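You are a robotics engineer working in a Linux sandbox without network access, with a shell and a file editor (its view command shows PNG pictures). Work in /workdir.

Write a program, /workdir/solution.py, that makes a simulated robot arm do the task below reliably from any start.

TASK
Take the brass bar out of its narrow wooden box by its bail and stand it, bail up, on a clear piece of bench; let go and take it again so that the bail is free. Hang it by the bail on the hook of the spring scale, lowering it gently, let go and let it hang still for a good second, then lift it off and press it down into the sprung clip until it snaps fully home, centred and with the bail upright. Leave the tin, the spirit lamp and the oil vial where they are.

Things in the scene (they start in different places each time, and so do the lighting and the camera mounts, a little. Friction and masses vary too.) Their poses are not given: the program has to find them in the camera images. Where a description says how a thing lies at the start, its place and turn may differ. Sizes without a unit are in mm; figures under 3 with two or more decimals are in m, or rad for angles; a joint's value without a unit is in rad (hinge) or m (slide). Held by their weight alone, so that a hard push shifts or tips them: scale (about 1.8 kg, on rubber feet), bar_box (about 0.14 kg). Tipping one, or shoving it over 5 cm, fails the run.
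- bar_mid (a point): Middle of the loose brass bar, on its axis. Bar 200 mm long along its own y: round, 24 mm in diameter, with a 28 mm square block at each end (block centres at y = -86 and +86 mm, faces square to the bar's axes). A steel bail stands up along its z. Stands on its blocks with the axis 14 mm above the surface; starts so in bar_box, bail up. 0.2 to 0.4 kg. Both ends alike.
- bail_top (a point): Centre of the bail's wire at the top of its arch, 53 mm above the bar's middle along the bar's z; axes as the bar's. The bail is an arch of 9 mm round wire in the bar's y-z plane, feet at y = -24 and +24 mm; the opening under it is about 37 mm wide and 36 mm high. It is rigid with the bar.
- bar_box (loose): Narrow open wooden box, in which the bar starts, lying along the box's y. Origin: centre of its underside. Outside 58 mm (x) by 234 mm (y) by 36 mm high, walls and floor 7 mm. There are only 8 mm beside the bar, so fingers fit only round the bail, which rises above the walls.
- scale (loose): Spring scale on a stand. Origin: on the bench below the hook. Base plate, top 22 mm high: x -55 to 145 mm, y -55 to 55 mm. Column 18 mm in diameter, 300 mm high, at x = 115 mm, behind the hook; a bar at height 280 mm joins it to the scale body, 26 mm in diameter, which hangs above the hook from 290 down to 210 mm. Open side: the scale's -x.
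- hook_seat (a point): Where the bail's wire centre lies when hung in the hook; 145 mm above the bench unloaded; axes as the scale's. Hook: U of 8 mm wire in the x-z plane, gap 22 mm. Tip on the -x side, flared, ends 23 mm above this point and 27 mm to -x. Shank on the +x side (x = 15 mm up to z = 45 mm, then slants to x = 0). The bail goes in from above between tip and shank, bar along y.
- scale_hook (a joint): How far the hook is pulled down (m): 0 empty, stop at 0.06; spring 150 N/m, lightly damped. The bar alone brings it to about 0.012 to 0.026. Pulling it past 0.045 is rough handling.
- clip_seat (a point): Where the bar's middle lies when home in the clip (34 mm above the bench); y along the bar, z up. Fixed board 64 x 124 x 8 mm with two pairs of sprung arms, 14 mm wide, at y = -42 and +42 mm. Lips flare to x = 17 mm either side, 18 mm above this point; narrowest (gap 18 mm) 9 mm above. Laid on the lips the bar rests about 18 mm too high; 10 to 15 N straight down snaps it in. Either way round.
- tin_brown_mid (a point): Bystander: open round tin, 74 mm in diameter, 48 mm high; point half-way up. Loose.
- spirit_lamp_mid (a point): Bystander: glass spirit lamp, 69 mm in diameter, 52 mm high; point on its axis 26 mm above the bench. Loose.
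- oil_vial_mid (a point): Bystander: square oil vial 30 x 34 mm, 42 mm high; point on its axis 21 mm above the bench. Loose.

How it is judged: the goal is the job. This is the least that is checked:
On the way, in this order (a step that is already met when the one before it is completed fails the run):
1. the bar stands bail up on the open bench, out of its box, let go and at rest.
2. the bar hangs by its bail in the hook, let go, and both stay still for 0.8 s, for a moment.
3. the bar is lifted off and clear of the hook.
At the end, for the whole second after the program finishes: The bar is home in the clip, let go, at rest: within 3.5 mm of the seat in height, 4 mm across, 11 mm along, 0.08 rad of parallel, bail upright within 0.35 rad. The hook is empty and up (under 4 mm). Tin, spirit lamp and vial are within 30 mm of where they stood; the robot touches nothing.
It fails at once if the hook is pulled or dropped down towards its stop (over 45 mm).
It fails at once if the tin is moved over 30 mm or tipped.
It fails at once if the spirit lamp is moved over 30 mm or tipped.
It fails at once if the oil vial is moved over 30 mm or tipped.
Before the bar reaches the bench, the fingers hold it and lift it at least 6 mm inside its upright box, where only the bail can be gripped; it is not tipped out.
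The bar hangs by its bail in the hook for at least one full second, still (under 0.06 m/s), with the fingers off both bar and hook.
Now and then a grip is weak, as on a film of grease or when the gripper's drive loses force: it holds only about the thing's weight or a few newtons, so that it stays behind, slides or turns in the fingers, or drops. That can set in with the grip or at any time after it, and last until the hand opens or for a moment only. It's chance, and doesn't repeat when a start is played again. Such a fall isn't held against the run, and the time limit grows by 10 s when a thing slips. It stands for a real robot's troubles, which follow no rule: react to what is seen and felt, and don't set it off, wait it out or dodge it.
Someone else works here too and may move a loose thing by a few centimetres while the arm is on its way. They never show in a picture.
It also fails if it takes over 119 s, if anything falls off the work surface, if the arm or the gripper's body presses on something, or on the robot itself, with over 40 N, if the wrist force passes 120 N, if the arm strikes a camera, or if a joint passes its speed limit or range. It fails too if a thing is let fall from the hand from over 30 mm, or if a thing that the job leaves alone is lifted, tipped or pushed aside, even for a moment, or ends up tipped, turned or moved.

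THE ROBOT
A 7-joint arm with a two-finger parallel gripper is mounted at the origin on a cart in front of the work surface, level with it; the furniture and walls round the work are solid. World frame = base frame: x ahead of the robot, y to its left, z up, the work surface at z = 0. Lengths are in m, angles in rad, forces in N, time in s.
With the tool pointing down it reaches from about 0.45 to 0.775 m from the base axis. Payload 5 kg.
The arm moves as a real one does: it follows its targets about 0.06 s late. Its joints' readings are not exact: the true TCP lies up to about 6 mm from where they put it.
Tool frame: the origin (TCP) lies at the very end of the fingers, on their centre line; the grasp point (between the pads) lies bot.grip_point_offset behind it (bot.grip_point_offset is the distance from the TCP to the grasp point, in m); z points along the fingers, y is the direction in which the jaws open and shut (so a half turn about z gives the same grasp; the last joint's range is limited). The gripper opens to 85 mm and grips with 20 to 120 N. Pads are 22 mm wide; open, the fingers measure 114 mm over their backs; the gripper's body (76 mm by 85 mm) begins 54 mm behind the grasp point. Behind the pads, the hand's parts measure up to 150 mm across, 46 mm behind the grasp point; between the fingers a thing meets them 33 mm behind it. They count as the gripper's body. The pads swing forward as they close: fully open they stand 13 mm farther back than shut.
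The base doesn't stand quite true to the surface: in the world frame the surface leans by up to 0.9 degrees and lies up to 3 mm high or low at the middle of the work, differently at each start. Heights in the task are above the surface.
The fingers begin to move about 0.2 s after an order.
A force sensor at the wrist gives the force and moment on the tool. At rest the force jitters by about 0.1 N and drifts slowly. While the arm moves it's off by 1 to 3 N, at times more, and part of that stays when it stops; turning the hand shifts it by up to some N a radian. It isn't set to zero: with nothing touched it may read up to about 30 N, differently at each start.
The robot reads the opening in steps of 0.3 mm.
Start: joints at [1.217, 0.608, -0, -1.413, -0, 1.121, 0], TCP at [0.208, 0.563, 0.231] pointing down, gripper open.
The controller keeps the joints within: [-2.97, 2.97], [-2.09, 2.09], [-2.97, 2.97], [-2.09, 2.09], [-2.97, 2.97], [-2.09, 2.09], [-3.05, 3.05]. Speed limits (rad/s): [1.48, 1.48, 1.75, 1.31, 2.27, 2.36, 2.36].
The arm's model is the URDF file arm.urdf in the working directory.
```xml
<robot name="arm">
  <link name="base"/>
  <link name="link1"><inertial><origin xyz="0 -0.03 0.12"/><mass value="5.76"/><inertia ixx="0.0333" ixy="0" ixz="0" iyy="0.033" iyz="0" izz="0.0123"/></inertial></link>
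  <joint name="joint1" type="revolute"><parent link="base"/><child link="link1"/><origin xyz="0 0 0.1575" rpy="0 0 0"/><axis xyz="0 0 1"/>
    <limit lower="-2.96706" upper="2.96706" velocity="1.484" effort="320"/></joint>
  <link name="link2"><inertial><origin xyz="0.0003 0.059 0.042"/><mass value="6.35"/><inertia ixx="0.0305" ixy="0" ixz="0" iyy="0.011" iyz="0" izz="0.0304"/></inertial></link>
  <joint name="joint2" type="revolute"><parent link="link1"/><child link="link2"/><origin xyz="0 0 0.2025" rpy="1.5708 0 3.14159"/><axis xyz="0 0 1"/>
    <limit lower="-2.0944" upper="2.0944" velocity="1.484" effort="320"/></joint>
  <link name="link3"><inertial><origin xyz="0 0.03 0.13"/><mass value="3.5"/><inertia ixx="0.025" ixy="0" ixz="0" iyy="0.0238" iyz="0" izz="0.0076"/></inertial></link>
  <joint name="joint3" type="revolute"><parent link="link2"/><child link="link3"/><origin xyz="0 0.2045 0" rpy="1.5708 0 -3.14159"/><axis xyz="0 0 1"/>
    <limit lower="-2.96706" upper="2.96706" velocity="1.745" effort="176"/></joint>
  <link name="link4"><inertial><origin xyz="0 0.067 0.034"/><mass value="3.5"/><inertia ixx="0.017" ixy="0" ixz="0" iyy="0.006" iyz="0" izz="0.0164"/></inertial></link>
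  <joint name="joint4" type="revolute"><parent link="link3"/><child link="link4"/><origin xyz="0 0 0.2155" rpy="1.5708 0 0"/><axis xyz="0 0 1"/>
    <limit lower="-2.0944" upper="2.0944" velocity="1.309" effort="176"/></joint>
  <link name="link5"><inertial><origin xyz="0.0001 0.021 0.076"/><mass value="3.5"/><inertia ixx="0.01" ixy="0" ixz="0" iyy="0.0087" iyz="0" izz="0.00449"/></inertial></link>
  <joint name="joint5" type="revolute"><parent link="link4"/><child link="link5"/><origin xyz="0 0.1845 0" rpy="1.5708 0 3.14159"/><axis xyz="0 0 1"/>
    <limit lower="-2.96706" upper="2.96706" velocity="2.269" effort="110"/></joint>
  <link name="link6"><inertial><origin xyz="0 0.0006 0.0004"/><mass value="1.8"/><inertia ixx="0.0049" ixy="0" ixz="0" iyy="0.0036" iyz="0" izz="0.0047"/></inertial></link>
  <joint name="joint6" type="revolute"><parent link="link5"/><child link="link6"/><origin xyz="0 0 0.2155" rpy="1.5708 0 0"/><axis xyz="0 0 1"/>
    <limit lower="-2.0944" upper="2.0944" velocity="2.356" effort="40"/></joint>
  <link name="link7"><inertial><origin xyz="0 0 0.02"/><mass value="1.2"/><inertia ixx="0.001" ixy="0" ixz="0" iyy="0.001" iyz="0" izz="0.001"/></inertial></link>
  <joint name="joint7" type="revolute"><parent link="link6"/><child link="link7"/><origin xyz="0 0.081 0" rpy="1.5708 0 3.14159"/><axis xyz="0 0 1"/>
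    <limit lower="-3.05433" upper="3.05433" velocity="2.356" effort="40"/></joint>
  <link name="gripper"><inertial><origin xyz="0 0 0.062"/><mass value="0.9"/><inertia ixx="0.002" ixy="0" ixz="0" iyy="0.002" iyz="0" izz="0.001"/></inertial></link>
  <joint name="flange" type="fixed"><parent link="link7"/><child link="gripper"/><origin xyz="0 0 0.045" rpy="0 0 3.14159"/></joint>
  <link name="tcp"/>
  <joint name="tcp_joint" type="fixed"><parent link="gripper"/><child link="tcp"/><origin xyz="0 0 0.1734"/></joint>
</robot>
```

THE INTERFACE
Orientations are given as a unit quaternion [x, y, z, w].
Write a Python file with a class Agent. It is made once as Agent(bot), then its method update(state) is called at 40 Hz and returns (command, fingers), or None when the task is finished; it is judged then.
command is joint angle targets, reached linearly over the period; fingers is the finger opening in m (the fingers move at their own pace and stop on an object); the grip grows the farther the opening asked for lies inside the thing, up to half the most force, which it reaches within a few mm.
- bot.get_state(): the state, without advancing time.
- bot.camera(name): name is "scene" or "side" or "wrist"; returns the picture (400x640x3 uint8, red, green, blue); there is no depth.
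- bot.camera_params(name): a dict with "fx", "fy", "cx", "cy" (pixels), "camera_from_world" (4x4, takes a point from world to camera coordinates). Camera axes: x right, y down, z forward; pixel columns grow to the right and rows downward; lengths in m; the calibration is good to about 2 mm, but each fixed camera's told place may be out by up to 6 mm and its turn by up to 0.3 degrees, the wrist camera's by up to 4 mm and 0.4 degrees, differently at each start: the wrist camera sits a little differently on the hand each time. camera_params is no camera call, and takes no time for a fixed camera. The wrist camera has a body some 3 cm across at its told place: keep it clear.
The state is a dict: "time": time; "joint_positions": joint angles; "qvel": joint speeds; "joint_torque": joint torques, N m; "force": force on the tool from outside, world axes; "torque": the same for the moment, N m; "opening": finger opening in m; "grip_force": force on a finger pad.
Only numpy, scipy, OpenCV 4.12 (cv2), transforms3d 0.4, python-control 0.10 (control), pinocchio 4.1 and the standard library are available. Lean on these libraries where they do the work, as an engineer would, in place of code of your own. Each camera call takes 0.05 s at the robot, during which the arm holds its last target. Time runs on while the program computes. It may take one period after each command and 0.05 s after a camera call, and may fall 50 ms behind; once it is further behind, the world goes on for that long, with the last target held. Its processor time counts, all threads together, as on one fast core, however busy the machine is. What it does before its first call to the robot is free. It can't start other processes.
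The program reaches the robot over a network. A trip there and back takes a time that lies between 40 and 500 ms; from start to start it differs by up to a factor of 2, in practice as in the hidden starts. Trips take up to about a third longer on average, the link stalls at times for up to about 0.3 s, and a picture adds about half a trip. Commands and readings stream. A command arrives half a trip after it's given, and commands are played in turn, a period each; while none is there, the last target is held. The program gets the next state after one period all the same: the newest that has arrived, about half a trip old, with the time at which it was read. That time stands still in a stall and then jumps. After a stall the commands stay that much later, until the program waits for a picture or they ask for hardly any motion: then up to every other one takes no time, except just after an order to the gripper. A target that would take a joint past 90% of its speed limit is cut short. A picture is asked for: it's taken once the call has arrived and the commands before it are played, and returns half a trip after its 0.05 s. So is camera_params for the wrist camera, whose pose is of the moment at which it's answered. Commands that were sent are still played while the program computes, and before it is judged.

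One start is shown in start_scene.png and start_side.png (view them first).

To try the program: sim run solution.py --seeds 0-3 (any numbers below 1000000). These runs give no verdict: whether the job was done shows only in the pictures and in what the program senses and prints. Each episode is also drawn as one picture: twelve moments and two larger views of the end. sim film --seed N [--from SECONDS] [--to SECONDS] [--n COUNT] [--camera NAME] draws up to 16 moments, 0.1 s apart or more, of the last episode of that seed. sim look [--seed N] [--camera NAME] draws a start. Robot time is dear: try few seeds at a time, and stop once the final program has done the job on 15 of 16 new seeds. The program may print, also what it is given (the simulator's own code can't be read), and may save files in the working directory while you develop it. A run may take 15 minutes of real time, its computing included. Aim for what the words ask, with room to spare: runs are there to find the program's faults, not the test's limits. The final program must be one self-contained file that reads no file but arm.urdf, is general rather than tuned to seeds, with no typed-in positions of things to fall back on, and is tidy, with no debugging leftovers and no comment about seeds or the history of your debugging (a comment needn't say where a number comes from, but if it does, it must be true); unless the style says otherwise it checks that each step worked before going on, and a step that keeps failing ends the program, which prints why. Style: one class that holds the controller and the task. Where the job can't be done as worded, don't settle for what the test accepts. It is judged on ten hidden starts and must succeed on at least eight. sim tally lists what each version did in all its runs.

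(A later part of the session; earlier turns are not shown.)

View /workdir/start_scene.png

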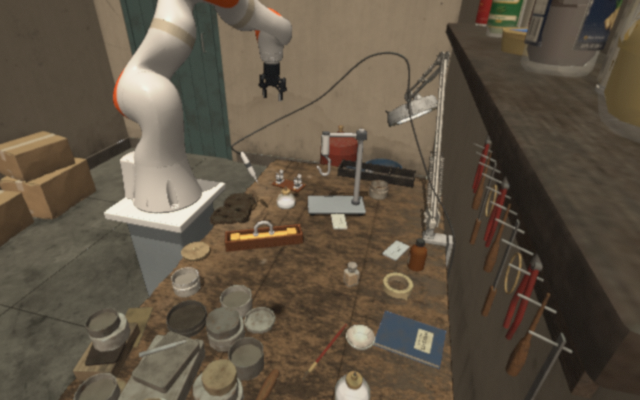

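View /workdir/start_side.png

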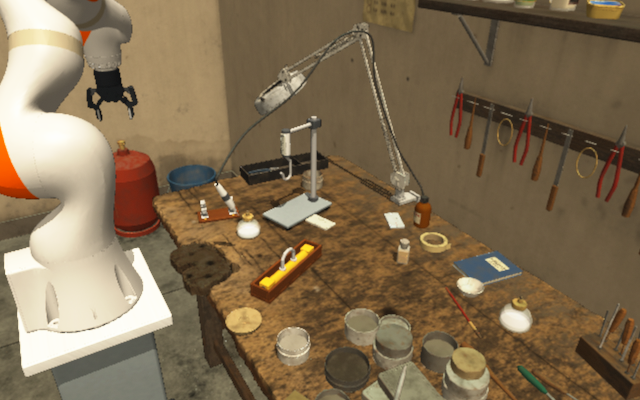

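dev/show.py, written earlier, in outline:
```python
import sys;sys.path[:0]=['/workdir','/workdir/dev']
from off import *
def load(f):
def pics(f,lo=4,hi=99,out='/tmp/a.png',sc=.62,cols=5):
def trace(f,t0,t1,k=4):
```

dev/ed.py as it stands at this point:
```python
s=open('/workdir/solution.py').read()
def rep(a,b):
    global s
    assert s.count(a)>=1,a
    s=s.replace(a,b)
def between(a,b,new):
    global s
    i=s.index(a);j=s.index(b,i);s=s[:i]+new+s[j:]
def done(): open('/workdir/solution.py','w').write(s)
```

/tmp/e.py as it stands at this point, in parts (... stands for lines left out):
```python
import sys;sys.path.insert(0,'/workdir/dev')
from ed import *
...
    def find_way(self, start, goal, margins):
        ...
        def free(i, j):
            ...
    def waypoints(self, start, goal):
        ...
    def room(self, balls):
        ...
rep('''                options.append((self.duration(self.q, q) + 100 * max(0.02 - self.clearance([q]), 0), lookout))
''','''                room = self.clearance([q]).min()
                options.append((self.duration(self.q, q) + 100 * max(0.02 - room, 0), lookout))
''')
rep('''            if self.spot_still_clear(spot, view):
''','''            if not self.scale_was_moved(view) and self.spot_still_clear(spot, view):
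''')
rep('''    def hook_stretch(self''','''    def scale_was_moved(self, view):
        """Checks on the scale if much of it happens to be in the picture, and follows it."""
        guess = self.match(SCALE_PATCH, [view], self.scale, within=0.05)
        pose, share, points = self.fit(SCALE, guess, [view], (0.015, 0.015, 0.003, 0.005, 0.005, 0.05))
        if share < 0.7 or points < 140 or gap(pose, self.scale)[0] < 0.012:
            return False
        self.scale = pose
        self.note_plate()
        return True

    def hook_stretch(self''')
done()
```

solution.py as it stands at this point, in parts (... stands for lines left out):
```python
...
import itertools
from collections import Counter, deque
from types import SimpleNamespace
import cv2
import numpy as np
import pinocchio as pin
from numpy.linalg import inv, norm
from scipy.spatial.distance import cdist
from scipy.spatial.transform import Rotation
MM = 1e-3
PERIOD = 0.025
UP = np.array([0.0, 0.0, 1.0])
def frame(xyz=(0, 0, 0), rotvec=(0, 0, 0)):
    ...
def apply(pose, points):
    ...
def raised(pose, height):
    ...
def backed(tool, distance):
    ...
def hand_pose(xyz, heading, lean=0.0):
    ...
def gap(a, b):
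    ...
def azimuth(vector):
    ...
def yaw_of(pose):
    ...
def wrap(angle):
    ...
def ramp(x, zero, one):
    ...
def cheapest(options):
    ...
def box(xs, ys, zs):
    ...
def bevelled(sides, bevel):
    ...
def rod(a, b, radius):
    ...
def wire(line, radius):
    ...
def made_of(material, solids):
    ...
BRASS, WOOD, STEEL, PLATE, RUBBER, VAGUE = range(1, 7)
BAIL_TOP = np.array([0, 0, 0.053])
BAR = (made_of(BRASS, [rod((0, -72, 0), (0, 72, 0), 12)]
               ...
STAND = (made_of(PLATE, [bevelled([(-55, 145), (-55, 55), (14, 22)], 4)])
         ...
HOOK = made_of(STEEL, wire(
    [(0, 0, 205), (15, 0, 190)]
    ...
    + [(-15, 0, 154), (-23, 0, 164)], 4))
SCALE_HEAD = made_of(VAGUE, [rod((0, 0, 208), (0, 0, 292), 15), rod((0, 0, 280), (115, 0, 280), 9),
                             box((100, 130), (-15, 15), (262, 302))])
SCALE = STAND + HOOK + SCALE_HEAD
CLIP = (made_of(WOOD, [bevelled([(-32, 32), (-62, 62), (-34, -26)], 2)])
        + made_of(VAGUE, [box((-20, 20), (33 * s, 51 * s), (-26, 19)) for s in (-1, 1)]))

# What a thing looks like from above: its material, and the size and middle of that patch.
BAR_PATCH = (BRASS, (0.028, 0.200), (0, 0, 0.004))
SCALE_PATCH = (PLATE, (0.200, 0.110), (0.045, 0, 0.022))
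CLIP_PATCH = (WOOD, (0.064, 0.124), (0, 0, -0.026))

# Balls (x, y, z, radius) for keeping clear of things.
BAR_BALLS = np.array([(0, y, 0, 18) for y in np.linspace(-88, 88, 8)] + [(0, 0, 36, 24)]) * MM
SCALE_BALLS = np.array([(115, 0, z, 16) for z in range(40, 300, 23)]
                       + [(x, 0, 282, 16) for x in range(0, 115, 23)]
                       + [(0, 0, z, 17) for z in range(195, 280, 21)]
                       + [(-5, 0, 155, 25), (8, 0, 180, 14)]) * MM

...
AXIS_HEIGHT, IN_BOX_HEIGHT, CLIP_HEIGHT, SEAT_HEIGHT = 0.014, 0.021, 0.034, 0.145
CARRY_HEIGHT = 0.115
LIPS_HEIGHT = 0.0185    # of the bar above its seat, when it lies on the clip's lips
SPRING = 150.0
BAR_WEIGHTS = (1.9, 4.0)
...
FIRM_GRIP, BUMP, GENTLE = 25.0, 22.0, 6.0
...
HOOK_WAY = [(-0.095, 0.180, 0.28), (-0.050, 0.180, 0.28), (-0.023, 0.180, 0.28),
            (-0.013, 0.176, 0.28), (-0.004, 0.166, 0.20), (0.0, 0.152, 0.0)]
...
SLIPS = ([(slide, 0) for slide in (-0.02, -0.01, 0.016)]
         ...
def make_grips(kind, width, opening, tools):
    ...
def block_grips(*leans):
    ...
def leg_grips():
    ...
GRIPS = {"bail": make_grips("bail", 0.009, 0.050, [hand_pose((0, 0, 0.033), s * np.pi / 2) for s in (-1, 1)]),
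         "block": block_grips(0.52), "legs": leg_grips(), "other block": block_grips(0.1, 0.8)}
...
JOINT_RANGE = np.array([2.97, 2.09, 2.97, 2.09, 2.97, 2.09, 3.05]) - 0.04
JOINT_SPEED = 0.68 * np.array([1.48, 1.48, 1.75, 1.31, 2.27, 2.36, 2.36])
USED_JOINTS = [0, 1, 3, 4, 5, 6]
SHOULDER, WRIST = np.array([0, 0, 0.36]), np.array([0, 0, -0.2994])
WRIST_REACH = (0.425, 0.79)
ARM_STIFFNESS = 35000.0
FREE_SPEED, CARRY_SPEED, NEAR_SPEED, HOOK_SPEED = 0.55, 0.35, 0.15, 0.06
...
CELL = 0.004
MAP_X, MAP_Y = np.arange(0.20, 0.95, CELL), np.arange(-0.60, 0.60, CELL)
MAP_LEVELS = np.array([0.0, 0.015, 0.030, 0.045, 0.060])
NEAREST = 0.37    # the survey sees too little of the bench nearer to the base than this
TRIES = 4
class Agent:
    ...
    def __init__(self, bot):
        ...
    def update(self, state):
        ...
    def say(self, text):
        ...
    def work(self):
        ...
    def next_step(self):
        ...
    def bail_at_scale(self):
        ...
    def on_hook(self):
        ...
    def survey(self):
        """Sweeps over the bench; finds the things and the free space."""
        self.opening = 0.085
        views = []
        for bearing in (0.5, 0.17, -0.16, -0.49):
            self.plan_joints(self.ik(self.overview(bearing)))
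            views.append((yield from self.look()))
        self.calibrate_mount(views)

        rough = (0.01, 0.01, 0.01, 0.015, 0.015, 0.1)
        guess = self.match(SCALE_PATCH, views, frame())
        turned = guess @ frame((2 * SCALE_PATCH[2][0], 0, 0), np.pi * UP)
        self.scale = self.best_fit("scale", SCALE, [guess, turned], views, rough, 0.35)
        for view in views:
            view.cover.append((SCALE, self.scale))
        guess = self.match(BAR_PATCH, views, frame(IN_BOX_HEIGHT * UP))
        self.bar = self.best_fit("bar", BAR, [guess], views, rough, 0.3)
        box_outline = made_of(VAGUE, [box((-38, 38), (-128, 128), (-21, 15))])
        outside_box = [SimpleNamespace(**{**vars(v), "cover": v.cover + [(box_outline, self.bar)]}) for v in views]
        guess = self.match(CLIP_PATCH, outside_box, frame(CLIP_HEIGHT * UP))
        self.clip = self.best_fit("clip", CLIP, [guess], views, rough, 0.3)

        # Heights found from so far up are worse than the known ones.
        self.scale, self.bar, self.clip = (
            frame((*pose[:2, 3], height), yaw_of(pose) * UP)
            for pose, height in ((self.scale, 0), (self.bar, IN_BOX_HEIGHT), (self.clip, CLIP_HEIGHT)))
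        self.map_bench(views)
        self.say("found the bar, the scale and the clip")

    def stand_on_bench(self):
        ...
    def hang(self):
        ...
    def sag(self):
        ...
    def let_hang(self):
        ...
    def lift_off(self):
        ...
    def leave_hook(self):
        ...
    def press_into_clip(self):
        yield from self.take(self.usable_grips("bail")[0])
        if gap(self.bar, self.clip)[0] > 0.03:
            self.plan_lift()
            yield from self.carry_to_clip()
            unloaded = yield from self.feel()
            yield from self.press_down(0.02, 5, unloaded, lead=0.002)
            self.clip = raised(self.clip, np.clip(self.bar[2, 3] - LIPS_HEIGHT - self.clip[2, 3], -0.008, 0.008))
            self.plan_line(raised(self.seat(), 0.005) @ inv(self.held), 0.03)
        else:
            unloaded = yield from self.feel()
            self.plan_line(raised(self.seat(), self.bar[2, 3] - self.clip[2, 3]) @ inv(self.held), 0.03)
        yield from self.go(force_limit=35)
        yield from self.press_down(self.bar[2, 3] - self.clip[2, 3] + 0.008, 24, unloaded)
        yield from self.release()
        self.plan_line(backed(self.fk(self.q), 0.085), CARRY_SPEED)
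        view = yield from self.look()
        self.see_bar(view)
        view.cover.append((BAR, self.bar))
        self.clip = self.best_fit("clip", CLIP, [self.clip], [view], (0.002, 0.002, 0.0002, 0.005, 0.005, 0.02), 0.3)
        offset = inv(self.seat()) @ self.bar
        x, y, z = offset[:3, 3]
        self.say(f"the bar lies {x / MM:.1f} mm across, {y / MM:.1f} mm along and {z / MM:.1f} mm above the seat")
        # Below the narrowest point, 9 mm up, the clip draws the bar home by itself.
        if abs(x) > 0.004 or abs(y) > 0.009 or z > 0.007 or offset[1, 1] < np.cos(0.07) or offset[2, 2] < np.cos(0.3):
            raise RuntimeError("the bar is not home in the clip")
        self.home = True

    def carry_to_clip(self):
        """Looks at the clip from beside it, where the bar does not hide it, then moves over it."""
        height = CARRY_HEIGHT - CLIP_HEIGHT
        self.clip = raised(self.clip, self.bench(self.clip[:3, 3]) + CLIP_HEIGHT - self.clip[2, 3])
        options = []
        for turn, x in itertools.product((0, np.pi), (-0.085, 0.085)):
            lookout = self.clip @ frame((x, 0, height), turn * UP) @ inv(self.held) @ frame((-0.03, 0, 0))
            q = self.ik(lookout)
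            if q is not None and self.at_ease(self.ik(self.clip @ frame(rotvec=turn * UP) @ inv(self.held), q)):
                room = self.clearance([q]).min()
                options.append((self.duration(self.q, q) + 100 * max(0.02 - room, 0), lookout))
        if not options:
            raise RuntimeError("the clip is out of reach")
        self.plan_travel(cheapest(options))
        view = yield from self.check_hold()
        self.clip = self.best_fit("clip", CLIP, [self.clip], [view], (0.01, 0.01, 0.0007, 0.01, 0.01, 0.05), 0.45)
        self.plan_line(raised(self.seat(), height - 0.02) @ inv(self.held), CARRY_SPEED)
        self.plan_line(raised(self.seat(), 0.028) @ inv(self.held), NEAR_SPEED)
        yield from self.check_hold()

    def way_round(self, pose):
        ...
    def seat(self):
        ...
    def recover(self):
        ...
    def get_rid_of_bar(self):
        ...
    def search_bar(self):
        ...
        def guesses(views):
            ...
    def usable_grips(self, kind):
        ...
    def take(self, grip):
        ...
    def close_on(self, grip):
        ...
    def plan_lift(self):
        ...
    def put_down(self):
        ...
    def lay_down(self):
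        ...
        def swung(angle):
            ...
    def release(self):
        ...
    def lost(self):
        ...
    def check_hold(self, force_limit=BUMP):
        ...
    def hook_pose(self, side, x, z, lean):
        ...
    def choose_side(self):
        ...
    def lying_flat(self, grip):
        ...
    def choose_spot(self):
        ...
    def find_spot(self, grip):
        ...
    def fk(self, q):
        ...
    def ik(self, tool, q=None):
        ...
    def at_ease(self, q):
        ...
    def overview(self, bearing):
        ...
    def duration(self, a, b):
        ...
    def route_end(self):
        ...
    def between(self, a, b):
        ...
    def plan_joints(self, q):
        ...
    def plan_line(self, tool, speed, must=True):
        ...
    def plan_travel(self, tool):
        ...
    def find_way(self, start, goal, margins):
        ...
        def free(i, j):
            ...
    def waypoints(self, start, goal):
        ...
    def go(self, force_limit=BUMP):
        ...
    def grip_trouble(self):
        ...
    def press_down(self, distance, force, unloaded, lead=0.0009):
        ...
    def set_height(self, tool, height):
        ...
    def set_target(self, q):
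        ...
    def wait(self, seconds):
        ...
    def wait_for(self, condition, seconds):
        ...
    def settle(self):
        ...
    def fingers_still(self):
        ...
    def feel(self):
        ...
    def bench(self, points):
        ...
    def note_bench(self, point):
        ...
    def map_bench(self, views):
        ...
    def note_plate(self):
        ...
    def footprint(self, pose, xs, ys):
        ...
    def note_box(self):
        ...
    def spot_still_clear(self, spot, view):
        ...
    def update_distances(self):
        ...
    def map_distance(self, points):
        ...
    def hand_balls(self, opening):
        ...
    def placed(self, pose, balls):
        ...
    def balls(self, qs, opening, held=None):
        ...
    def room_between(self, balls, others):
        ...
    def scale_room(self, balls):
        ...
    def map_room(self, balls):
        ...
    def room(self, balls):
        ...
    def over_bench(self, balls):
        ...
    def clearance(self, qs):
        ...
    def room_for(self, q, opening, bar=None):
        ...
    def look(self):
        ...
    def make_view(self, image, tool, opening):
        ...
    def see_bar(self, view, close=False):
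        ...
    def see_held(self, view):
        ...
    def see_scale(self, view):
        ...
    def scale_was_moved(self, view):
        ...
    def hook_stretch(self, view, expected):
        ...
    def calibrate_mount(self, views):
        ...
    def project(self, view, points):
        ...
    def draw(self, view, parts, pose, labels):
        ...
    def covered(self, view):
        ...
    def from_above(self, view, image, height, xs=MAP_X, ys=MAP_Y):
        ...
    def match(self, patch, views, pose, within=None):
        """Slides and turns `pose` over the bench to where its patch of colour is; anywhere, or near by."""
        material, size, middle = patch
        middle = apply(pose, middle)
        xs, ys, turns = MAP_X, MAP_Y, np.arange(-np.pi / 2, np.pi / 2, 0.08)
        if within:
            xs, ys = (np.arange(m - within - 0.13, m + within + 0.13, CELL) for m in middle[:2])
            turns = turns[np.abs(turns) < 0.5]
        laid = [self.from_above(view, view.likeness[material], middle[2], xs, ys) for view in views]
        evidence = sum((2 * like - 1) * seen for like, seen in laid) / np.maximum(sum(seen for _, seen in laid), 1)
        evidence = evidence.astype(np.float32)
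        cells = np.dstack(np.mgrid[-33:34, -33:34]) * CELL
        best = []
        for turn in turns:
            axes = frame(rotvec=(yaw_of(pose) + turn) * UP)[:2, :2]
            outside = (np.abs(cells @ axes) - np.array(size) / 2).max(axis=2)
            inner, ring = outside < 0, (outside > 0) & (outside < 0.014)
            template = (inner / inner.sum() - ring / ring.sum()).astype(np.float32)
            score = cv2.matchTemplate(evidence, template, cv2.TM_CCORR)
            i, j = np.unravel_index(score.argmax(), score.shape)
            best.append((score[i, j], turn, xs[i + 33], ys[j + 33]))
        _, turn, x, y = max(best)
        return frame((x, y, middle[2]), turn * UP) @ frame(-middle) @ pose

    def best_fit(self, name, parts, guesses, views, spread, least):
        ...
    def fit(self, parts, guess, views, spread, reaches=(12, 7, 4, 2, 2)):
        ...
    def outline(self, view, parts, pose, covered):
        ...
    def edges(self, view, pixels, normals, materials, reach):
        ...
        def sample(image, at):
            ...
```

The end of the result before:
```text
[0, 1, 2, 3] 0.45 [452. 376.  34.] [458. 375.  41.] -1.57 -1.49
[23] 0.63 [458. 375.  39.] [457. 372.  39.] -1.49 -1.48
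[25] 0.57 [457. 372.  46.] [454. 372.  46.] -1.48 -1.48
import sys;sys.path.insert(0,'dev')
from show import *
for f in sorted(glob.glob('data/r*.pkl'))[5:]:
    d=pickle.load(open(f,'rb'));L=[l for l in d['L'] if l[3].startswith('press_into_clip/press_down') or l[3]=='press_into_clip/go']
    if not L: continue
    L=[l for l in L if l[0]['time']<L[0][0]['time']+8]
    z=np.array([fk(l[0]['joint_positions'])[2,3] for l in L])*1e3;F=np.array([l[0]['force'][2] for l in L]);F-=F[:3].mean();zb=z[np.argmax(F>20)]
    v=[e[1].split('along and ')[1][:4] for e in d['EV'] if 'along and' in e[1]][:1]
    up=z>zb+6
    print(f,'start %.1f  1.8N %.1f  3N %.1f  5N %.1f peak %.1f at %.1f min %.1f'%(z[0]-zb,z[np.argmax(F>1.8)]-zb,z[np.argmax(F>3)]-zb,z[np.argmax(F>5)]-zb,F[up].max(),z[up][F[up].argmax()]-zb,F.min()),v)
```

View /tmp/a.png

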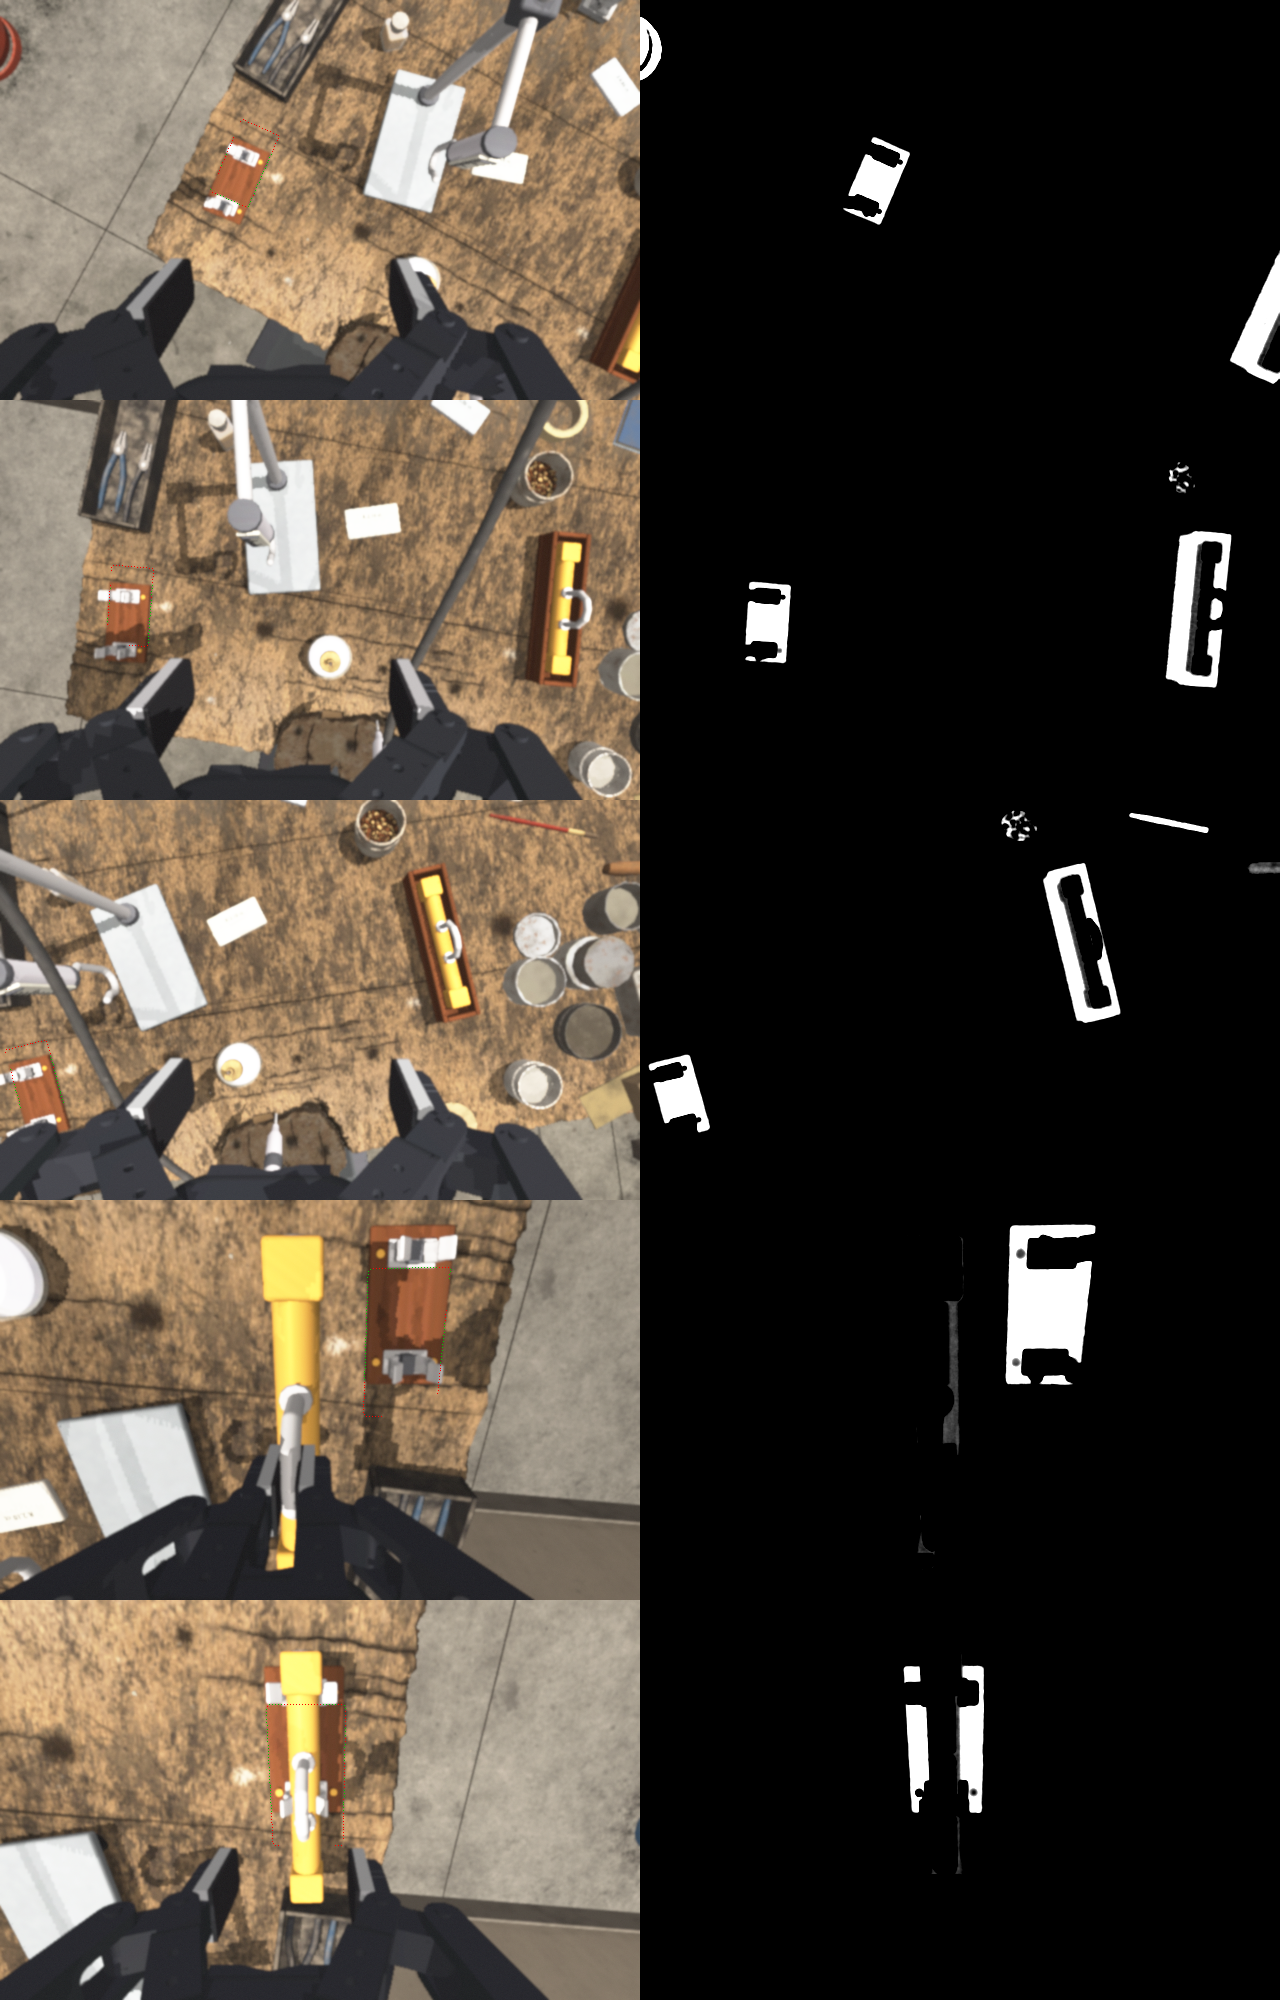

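```bash
cd /workdir && python - <<'E'
import sys;sys.path[:0]=['/workdir','/workdir/dev']
from show import *
for f in sorted(glob.glob('data/r*.pkl'))[1:]:
    a,d=load(f)
    print(f,' | '.join('%s %.2f %s'%(x['n'][0],x['score'],np.round((inv(x['guess'])@x['pose'])[:2,3]*1e3)) for x in d['F'] if x['n']=='CLIP' or len(x['views'])==4 and x['n']!='other' and x['score']>.3))
    for n in('BAR','SCALE'):
        best={}
        for x in d['F']:
            if x['n']==n and len(x['views'])==1: best[x['views'][0]]=max(best.get(x['views'][0],0),x['score'])
        print('    ',n,np.round(sorted(best.values())[:4],2))
a,d=load('data/r21391718.pkl')
V=[a.make_view(s['im'],s['tool'],s['opening']) for s in d['S'][:4]]
sc=max([x for x in d['F'] if x['n']=='SCALE' and len(x['views'])==4],key=lambda x:x['score'])['pose']
for v in V:v.cover.append((SCALE,sc))
laid=[a.from_above(v,v.likeness[WOOD],.008) for v in V]
ev=sum((2*l-1)*s for l,s in laid)/np.maximum(sum(s for _,s in laid),1)
im=np.hstack([((2*l-1)*s)[20:110,210:290] for l,s in laid]+[ev[20:110,210:290]])
cv2.imwrite('/tmp/a.png',cv2.resize((im*127+128).astype('u1'),None,fx=4,fy=4,interpolation=0))
E
```

View /tmp/a.png

```text
data/r18825276.pkl S 0.55 [3. 3.] | S 0.35 [-3.  1.] | B 0.76 [-2.  5.] | C 0.74 [ 9. -2.] | C 0.89 [ 2. -0.] | C 0.91 [-1.  0.]
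     BAR [0.84 0.87 0.87 0.88]
     SCALE [0.83 0.83 0.84 0.85]
data/r18834830.pkl S 0.54 [1. 2.] | S 0.31 [-4. -0.] | B 0.67 [-3.  2.] | C 0.75 [-2.  2.] | C 0.98 [ 4. -2.] | C 0.96 [-1. -1.]
     BAR [0.78 0.81 0.83 0.84]
     SCALE [0.75 0.76 0.81]
data/r18844328.pkl S 0.59 [-1.  0.] | S 0.35 [-1. -3.] | B 0.67 [-3.  4.] | C 0.67 [-0.  3.] | C 0.94 [-0. -4.] | C 0.95 [ 2. -1.] | C 0.95 [-0. -0.] | C 0.97 [ 0. -0.] | C 0.97 [0. 0.]
     BAR [0.82 0.85 0.86 0.86]
     SCALE [0.75 0.79 0.79 0.9 ]
data/r18876452.pkl S 0.72 [4. 1.] | S 0.41 [-4.  3.] | B 0.81 [-1.  5.] | C 0.86 [4. 0.] | C 0.89 [-1.  2.] | C 0.89 [ 2. -1.] | C 0.83 [0. 0.] | C 0.91 [-0. -2.]
     BAR [0.83 0.84 0.84 0.84]
     SCALE [0.84 0.85 0.88]
data/r19134712.pkl S 0.65 [-0.  0.] | S 0.38 [-2. -2.] | B 0.72 [ 2. -2.] | C 0.74 [-1.  3.] | C 0.83 [-1. -2.] | C 0.77 [-2.  2.]
     BAR [0.84 0.85 0.87 0.87]
     SCALE [0.87 0.89 0.95]
data/r19134874.pkl S 0.80 [ 3. -2.] | S 0.44 [-4.  1.] | B 0.78 [ 2. -6.] | C 0.78 [0. 0.] | C 0.85 [-3. -2.] | C 1.00 [0. 1.]
     BAR [0.85 0.85 0.86 0.86]
     SCALE [0.89 0.92 0.94]
data/r19136432.pkl S 0.79 [4. 1.] | S 0.39 [-4.  2.] | B 0.81 [-1.  5.] | C 0.84 [4. 0.] | C 0.88 [0. 1.] | C 0.82 [1. 0.]
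     BAR [0.82 0.84 0.85 0.86]
     SCALE [0.92 0.92 0.92]
data/r19139271.pkl S 0.59 [ 1. -4.] | S 0.41 [-3.  6.] | B 0.69 [-6. -0.] | C 0.69 [-0.  0.] | C 0.96 [-3.  1.] | C 0.93 [-1. -1.]
     BAR [0.82 0.88 0.89 0.9 ]
     SCALE [0.86 0.87 0.89]
data/r19489334.pkl S 0.64 [-0. -1.] | S 0.41 [-1.  4.] | B 0.82 [-0. -6.] | C 0.73 [ 5. -1.] | C 0.73 [-0.  2.] | C 0.94 [-0.  1.]
     BAR [0.86 0.86 0.88 0.88]
     SCALE [0.88 0.9  0.92 0.93]
data/r19547454.pkl S 0.63 [4. 1.] | S 0.36 [-7. -3.] | B 0.69 [0. 5.] | C 0.73 [-0. 21.]
     BAR [0.77 0.81 0.85 0.88]
     SCALE [0.77 0.91 0.93]
data/r19614927.pkl S 0.62 [1. 1.] | S 0.37 [-3.  1.] | B 0.82 [0. 7.] | C 0.72 [5. 1.] | C 0.87 [ 2. -1.] | C 0.93 [ 1. -0.]
     BAR [0.88 0.89 0.9  0.9 ]
     SCALE [0.92 0.94 0.96]
data/r19698448.pkl S 0.63 [4. 1.] | S 0.36 [-7. -3.] | B 0.69 [0. 5.] | C 0.73 [-0. 21.]
     BAR [0.8  0.83 0.87 0.88]
     SCALE [0.91 0.91 0.91]
data/r19760509.pkl S 0.67 [1. 2.] | S 0.45 [-3. -3.] | B 0.68 [-2.  2.] | C 0.75 [1. 0.] | C 0.81 [-1.  0.] | C 0.94 [ 1. -1.]
     BAR [0.74 0.77 0.79 0.8 ]
     SCALE [0.9  0.91 0.92]
data/r19845342.pkl S 0.57 [ 0. -0.] | S 0.39 [-4. -1.] | B 0.71 [ 3. -8.] | C 0.76 [-0.  1.] | C 0.89 [-5. -0.] | C 0.91 [-1. -0.] | C 0.99 [-1. -1.]
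     BAR [0.65 0.87 0.88 0.88]
     SCALE [0.85 0.89 0.92]
data/r19914501.pkl S 0.58 [2. 2.] | S 0.35 [-2. -1.] | B 0.77 [-1. -2.] | C 0.77 [  0. -22.] | C 0.74 [-3.  0.] | C 0.91 [1. 1.]
     BAR [0.85 0.85 0.87 0.88]
     SCALE [0.93 0.96 0.96 0.96]
data/r20190932.pkl S 0.63 [4. 1.] | S 0.36 [-7. -3.] | B 0.69 [0. 5.] | C 0.73 [-0. 21.]
     BAR [0.84 0.88 0.88 0.92]
     SCALE [0.92 0.92 0.92]
data/r20272554.pkl S 0.58 [-1.  0.] | S 0.34 [-2.  2.] | B 0.69 [-1.  0.] | C 0.80 [-1. -4.] | C 0.88 [ 5. -5.] | C 0.88 [0. 1.]
     BAR [0.74 0.77 0.82 0.83]
     SCALE [0.86 0.91 0.96]
data/r20362756.pkl S 0.70 [3. 1.] | S 0.42 [-3. -0.] | B 0.75 [ 5. -5.] | C 0.63 [1. 1.] | C 0.84 [-2. -3.] | C 0.84 [-1.  2.]
     BAR [0.59 0.62 0.62 0.63]
     SCALE [0.83 0.87 0.94]
data/r20574684.pkl S 0.63 [4. 1.] | S 0.36 [-7. -3.] | B 0.69 [0. 5.] | C 0.73 [-0. 21.] | C 0.98 [-5.  2.] | C 0.88 [ 0. -0.] | C 0.85 [ 0. -0.] | C 0.91 [-0. -0.] | C 0.90 [0. 0.]
     BAR [0.84 0.84 0.85 0.85]
     SCALE [0.91 0.91 0.91 0.91]
data/r20669511.pkl S 0.67 [-0. -1.] | S 0.43 [-3. -1.] | B 0.67 [-1.  4.] | C 0.75 [3. 3.]
     BAR [0.84 0.84 0.84 0.85]
     SCALE [0.8  0.87 0.87 0.93]
data/r20855116.pkl S 0.64 [ 4. -0.] | S 0.33 [-4. -2.] | B 0.75 [ 6. -5.] | C 0.82 [-2. -2.] | C 0.85 [3. 0.] | C 0.84 [-1. -1.]
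     BAR [0.83 0.85 0.86 0.86]
     SCALE [0.77 0.85 0.86 0.91]
data/r20860522.pkl S 0.66 [4. 1.] | S 0.40 [-5.  2.] | B 0.72 [ 7. -6.] | C 0.72 [-1. -3.] | C 0.82 [ 2. -2.] | C 0.80 [1. 1.]
     BAR [0.75 0.77 0.77 0.83]
     SCALE [0.85 0.92 0.93 0.93]
data/r20884937.pkl S 0.58 [ 3. -2.] | S 0.34 [-3.  1.] | B 0.73 [-4.  4.] | C 0.77 [-1. 21.] | C 0.91 [-2.  3.] | C 0.90 [-0.  2.]
     BAR [0.83 0.85 0.87 0.87]
     SCALE [0.8  0.8  0.82 0.85]
data/r20886699.pkl S 0.66 [ 4. -0.] | S 0.39 [-4. -1.] | B 0.83 [ 4. -5.] | C 0.78 [-2.  2.] | C 0.87 [ 1. -4.] | C 0.90 [ 1. -0.]
     BAR [0.77 0.85 0.85 0.86]
     SCALE [0.89 0.93 0.93 0.94]
data/r21391718.pkl S 0.66 [0. 1.] | S 0.42 [0. 2.] | B 0.66 [ 7. -2.] | C 0.45 [1. 6.] | C 0.63 [ 3. -1.] | C 0.57 [-1. -3.]
     BAR [0.85 0.85 0.88 0.88]
     SCALE [0.88 0.9  0.94 0.94]
```

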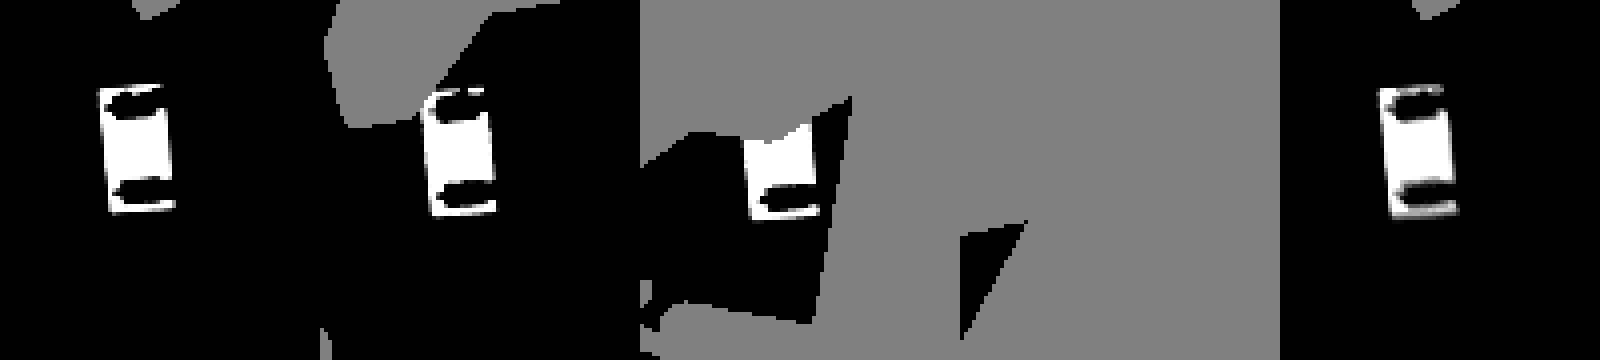

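```bash
cd /workdir && cat > /tmp/e.py <<'E'
import sys;sys.path.insert(0,'/workdir/dev')
from ed import *
between('# What a thing looks like from above','# Balls (x, y','''# What a thing looks like from above: its material, the size and middle of that patch, and
# the band of distances from the middle, along y, in which other parts hide it.
BAR_PATCH = (BRASS, (0.028, 0.200), (0, 0, 0.004), (0, 0))
SCALE_PATCH = (PLATE, (0.200, 0.110), (0.045, 0, 0.022), (0, 0))
CLIP_PATCH = (WOOD, (0.064, 0.124), (0, 0, -0.026), (0.031, 0.053))

''')
rep("        material, size, middle = patch\n","        material, size, middle, hidden = patch\n")
rep('''            outside = (np.abs(cells @ axes) - np.array(size) / 2).max(axis=2)
            inner, ring = outside < 0, (outside > 0) & (outside < 0.014)
''','''            offsets = np.abs(cells @ axes)
            outside = (offsets - np.array(size) / 2).max(axis=2)
            inner = (outside < 0) & ~((offsets[..., 1] > hidden[0]) & (offsets[..., 1] < hidden[1]))
            ring = (outside > 0) & (outside < 0.014)
''')
rep('''        guess = self.match(CLIP_PATCH, outside_box, frame(CLIP_HEIGHT * UP))
        self.clip = self.best_fit("clip", CLIP, [guess], views, rough, 0.3)
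''','''        self.clip = self.match(CLIP_PATCH, outside_box, frame(CLIP_HEIGHT * UP))
        self.see_clip(views, rough, 0.3)
''')
rep('''        self.clip = self.best_fit("clip", CLIP, [self.clip], [view], (0.002, 0.002, 0.0002, 0.005, 0.005, 0.02), 0.3)
''','''        self.see_clip([view], (0.002, 0.004, 0.0002, 0.005, 0.005, 0.02), 0.5)
''')
rep('''        self.clip = self.best_fit("clip", CLIP, [self.clip], [view], (0.01, 0.01, 0.0007, 0.01, 0.01, 0.05), 0.45)
''','''        self.see_clip([view], (0.01, 0.01, 0.0007, 0.01, 0.01, 0.05), 0.5)
''')
rep('''    def hook_stretch(self''','''    def see_clip(self, views, spread, least):
        """Tries several places along the clip, since its long sides fit at any of them."""
        guesses = [self.clip @ frame((0, along, 0)) for along in (0, -0.012, 0.012, -0.024, 0.024)]
        self.clip = self.best_fit("clip", CLIP, guesses, views, spread, least)

    def hook_stretch(self''')
done()
E
python /tmp/e.py; cat > dev/clipt.py <<'E'
import sys;sys.path[:0]=['/workdir','/workdir/dev']
from show import *
for f in sorted(glob.glob('data/r*.pkl'))[1:]:
    a,d=load(f);a.mount=d['mount0'];S=list(d['S'][:4])
    def look():
        s=S.pop(0);a.route=[];a.q=s['q'];yield
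        return a.make_view(s['im'],s['tool'],s['opening'])
    a.look=look;a.say=lambda t:None;m=a.match;G=[]
    a.match=lambda *k,**kw:(G.append(m(*k,**kw)),G[-1])[1]
    list(a.survey());c0=a.clip;out='match->fit %s'%np.round((inv(G[-1])@c0)[:2,3]*1e3)
    seen=set()
    for x in d['F']:
        if x['n']=='CLIP' and len(x['views'])==1 and x['views'][0] not in seen:
            i=x['views'][0];seen.add(i);s=d['S'][i];v=a.make_view(s['im'],s['tool'],s['opening']);B=[y for y in d['F'] if y['n']=='BAR' and y['views']==[i]];bar=max(B,key=lambda y:y['score'])['pose'];v.cover.append((BAR,bar))
            R=[]
            for al in (0,.022,-.022):
                a.clip=x['guess']@frame((0,al,0));a.see_clip([v],x['spread'][:1]+(max(x['spread'][1],.004),)+x['spread'][2:],0);R.append(round((inv(c0)@a.clip)[1,3]*1e3))
            out+=' | %s'%R
    print(f[5:-4],out)
E
python dev/clipt.py
```

```text
r18825276 match->fit [ 9. -3.] | [1, 1, 1] | [2, 2, 2]
r18834830 match->fit [-1.  3.] | [-2, -2, -2] | [-3, -4, -4]
r18844328 match->fit [-0. -1.] | [-5, -5, -5] | [-6, -6, -5] | [-6, -6, -6] | [-6, -7, -7] | [-6, -7, -7]
r18876452 match->fit [4. 0.] | [1, 2, 2] | [-1, -1, -1] | [-2, -1, -1] | [1, 2, -1]
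r19134712 match->fit [-1.  3.] | [-2, -2, -2] | [0, 2, 0]
r19134874 match->fit [0. 0.] | [-2, -2, -2] | [-1, -1, 0]
r19136432 match->fit [4. 0.] | [1, 1, 1] | [2, 3, 2]
r19139271 match->fit [-0. -2.] | [3, 3, 3] | [3, 3, 3]
r19489334 match->fit [ 5. -1.] | [2, 2, 2] | [3, 3, 3]
r19547454 match->fit [1. 3.]
r19614927 match->fit [5. 1.] | [-1, -2, -2] | [-1, -1, -2]
r19698448 match->fit [1. 3.]
r19760509 match->fit [5. 0.] | [1, 1, 0] | [-1, -1, -1]
r19845342 match->fit [-0.  0.] | [0, 1, 0] | [0, 0, 0] | [-1, -1, -1]
r19914501 match->fit [-1. -3.] | [3, 3, 2] | [4, 4, 4]
r20190932 match->fit [1. 3.]
r20272554 match->fit [-1.  0.] | [-6, -6, -6] | [-4, -3, -5]
r20362756 match->fit [-1. -1.] | [3, 3, 3] | [0, 0, 0]
r20574684 match->fit [1. 3.] | [2, 2, 2] | [2, 2, 2] | [2, 2, 2] | [2, 2, 2] | [2, 2, 2]
r20669511 match->fit [-1.  1.]
r20855116 match->fit [-2. -2.] | [0, 0, 0] | [-2, -2, -2]
r20860522 match->fit [-1. -2.] | [-3, -3, -3] | [-2, -2, -2]
r20884937 match->fit [2. 2.] | [-2, -2, -2] | [-5, -5, -5]
r20886699 match->fit [-2.  2.] | [-3, -3, -3] | [-4, -4, -5]
r21391718 match->fit [3. 3.] | [-5, 25, -5] | [-6, 22, -6]
```

```bash
cd /workdir && python - <<'E'
import pickle,cv2,numpy as np
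d=pickle.load(open('data/g0_97906.pkl','rb'))
cv2.imwrite('/tmp/a.png',cv2.resize(np.vstack([d['scene'][0],d['side'][0]])[...,::-1],None,fx=2,fy=2,interpolation=cv2.INTER_CUBIC))
E
md5sum solution.py; sim run solution.py --seeds 207
```

View /tmp/a.png

```text
63199f0054120d11e094633fea092885  solution.py
seed 207: ran (62.11 s, 1.12 s of it while the program computed)
  peaks (forces smoothed over 0.04 s; joint_speed as a share of its limit): {'wrist_N': 32.8, 'joint_speed': 0.69}; upsets: ['scale was moved 16 mm at 12.3 s']
  printed:
       4.7 s  found the bar, the scale and the clip
      18.0 s  stood the bar on the bench
      31.9 s  hung the bar (2.4 N)
      34.2 s  the bar has hung still
      39.6 s  lifted the bar off the hook
      45.8 s  stood the bar on the bench
      60.6 s  the bar lies -0.3 mm across, -2.6 mm along and -0.2 mm above the seat
      60.6 s  done: the bar has been weighed and is home in the clip
seed 207 drawn, picture: /workdir/pics/film_46_207.png
1 run
```

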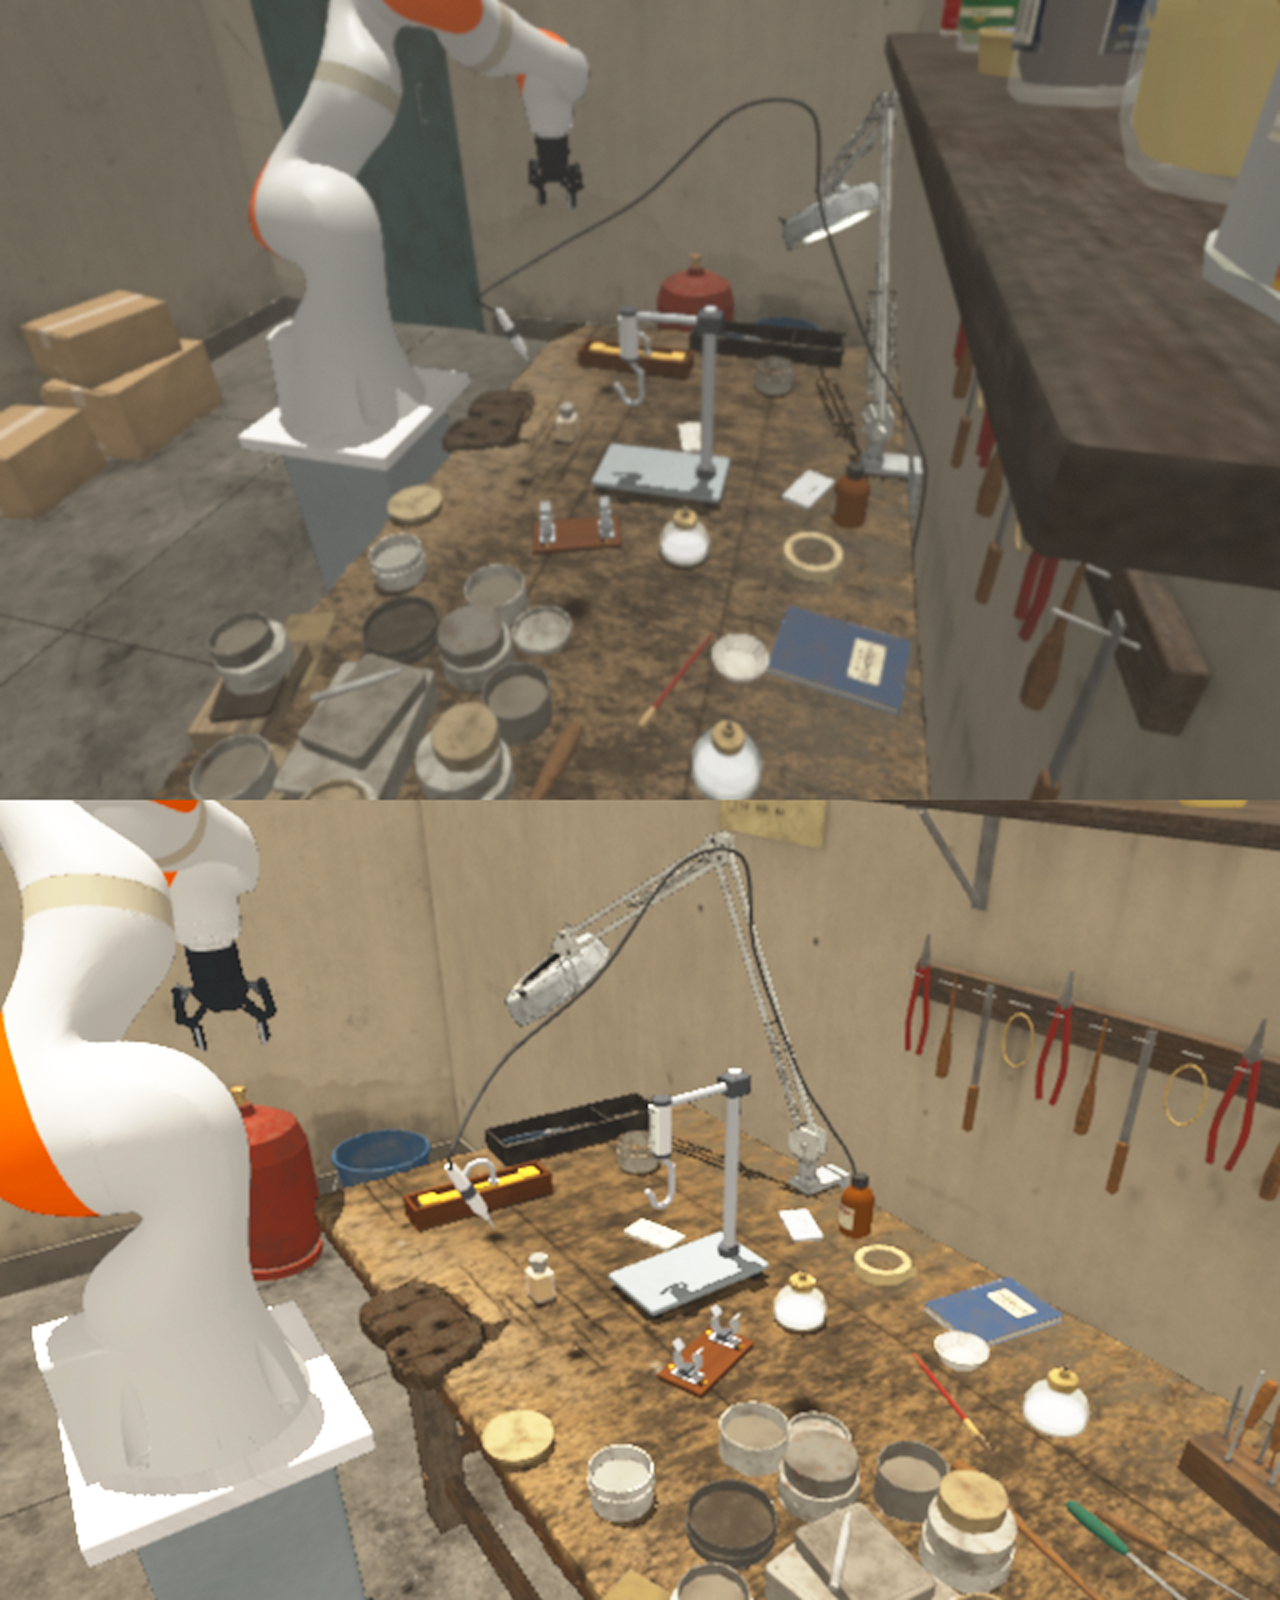

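```bash
cd /workdir && python - <<'E'
import sys;sys.path[:0]=['/workdir','/workdir/dev']
from show import *
d=pickle.load(open('data/g0_97906.pkl','rb'))
def P(c):
    p=d[c][1];return np.array([[p['fx'],0,p['cx']],[0,p['fy'],p['cy']],[0,0,1]])@np.array(p['camera_from_world'])[:3]
pts=[]
for n,a,b in(('head mid',(832,216),(558,980)),('head low',(788,235),(512,1010)),('head hinge',(840,188),(566,940)),('elbow',(888,98),(722,842)),('base',(878,425),(806,1142)),('handpiece',(527,356),(492,1225))):
    X=cv2.triangulatePoints(P('scene'),P('side'),np.array(a,float)/2,(np.array(b,float)-[0,800])/2).ravel();X=X/X[3];r=P('side')@X
    print(n,X[:3],r[:2]/r[2]*2+[0,800]);pts.append(X[:3])
H=np.array([(*pts[0],.06),(*pts[1],.04),(*pts[2],.03)]+[(*p,.02) for p in np.linspace(pts[2],pts[3],8)]+[(*p,.02) for p in np.linspace(pts[3],pts[4],12)])
for f in sorted(glob.glob('data/r*.pkl'))[1:]:
    a,D=load(f);print(round(a.room_between(a.balls([l[1] for l in D['L'][::8]],.06),H).min(),3),end=' ')
E
python - <<'E'
import cv2
cv2.imwrite('/tmp/a.png',cv2.imread('/workdir/pics/film_46_207.png')[675:])
E
```

View /tmp/a.png

```text
head mid [0.841  0.6314 0.231 ] [557.6021 976.2243]
head low [0.7462 0.6541 0.1802] [ 511.6766 1007.4091]
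head hinge [0.8516 0.607  0.3073] [565.8874 938.7755]
elbow [0.9056 0.1911 0.5285] [721.9164 837.024 ]
base [0.9474 0.0112 0.076 ] [ 805.7588 1141.022 ]
handpiece [ 0.3707 -0.0333  0.1459] [ 490.4203 1217.6162]
0.263 0.242 0.2 0.204 0.216 0.201 0.203 0.253 0.197 0.156 0.169 0.139 0.221 0.222 0.137 0.139 0.182 0.193 0.11 0.193 0.323 0.278 0.107 0.189 0.208
```

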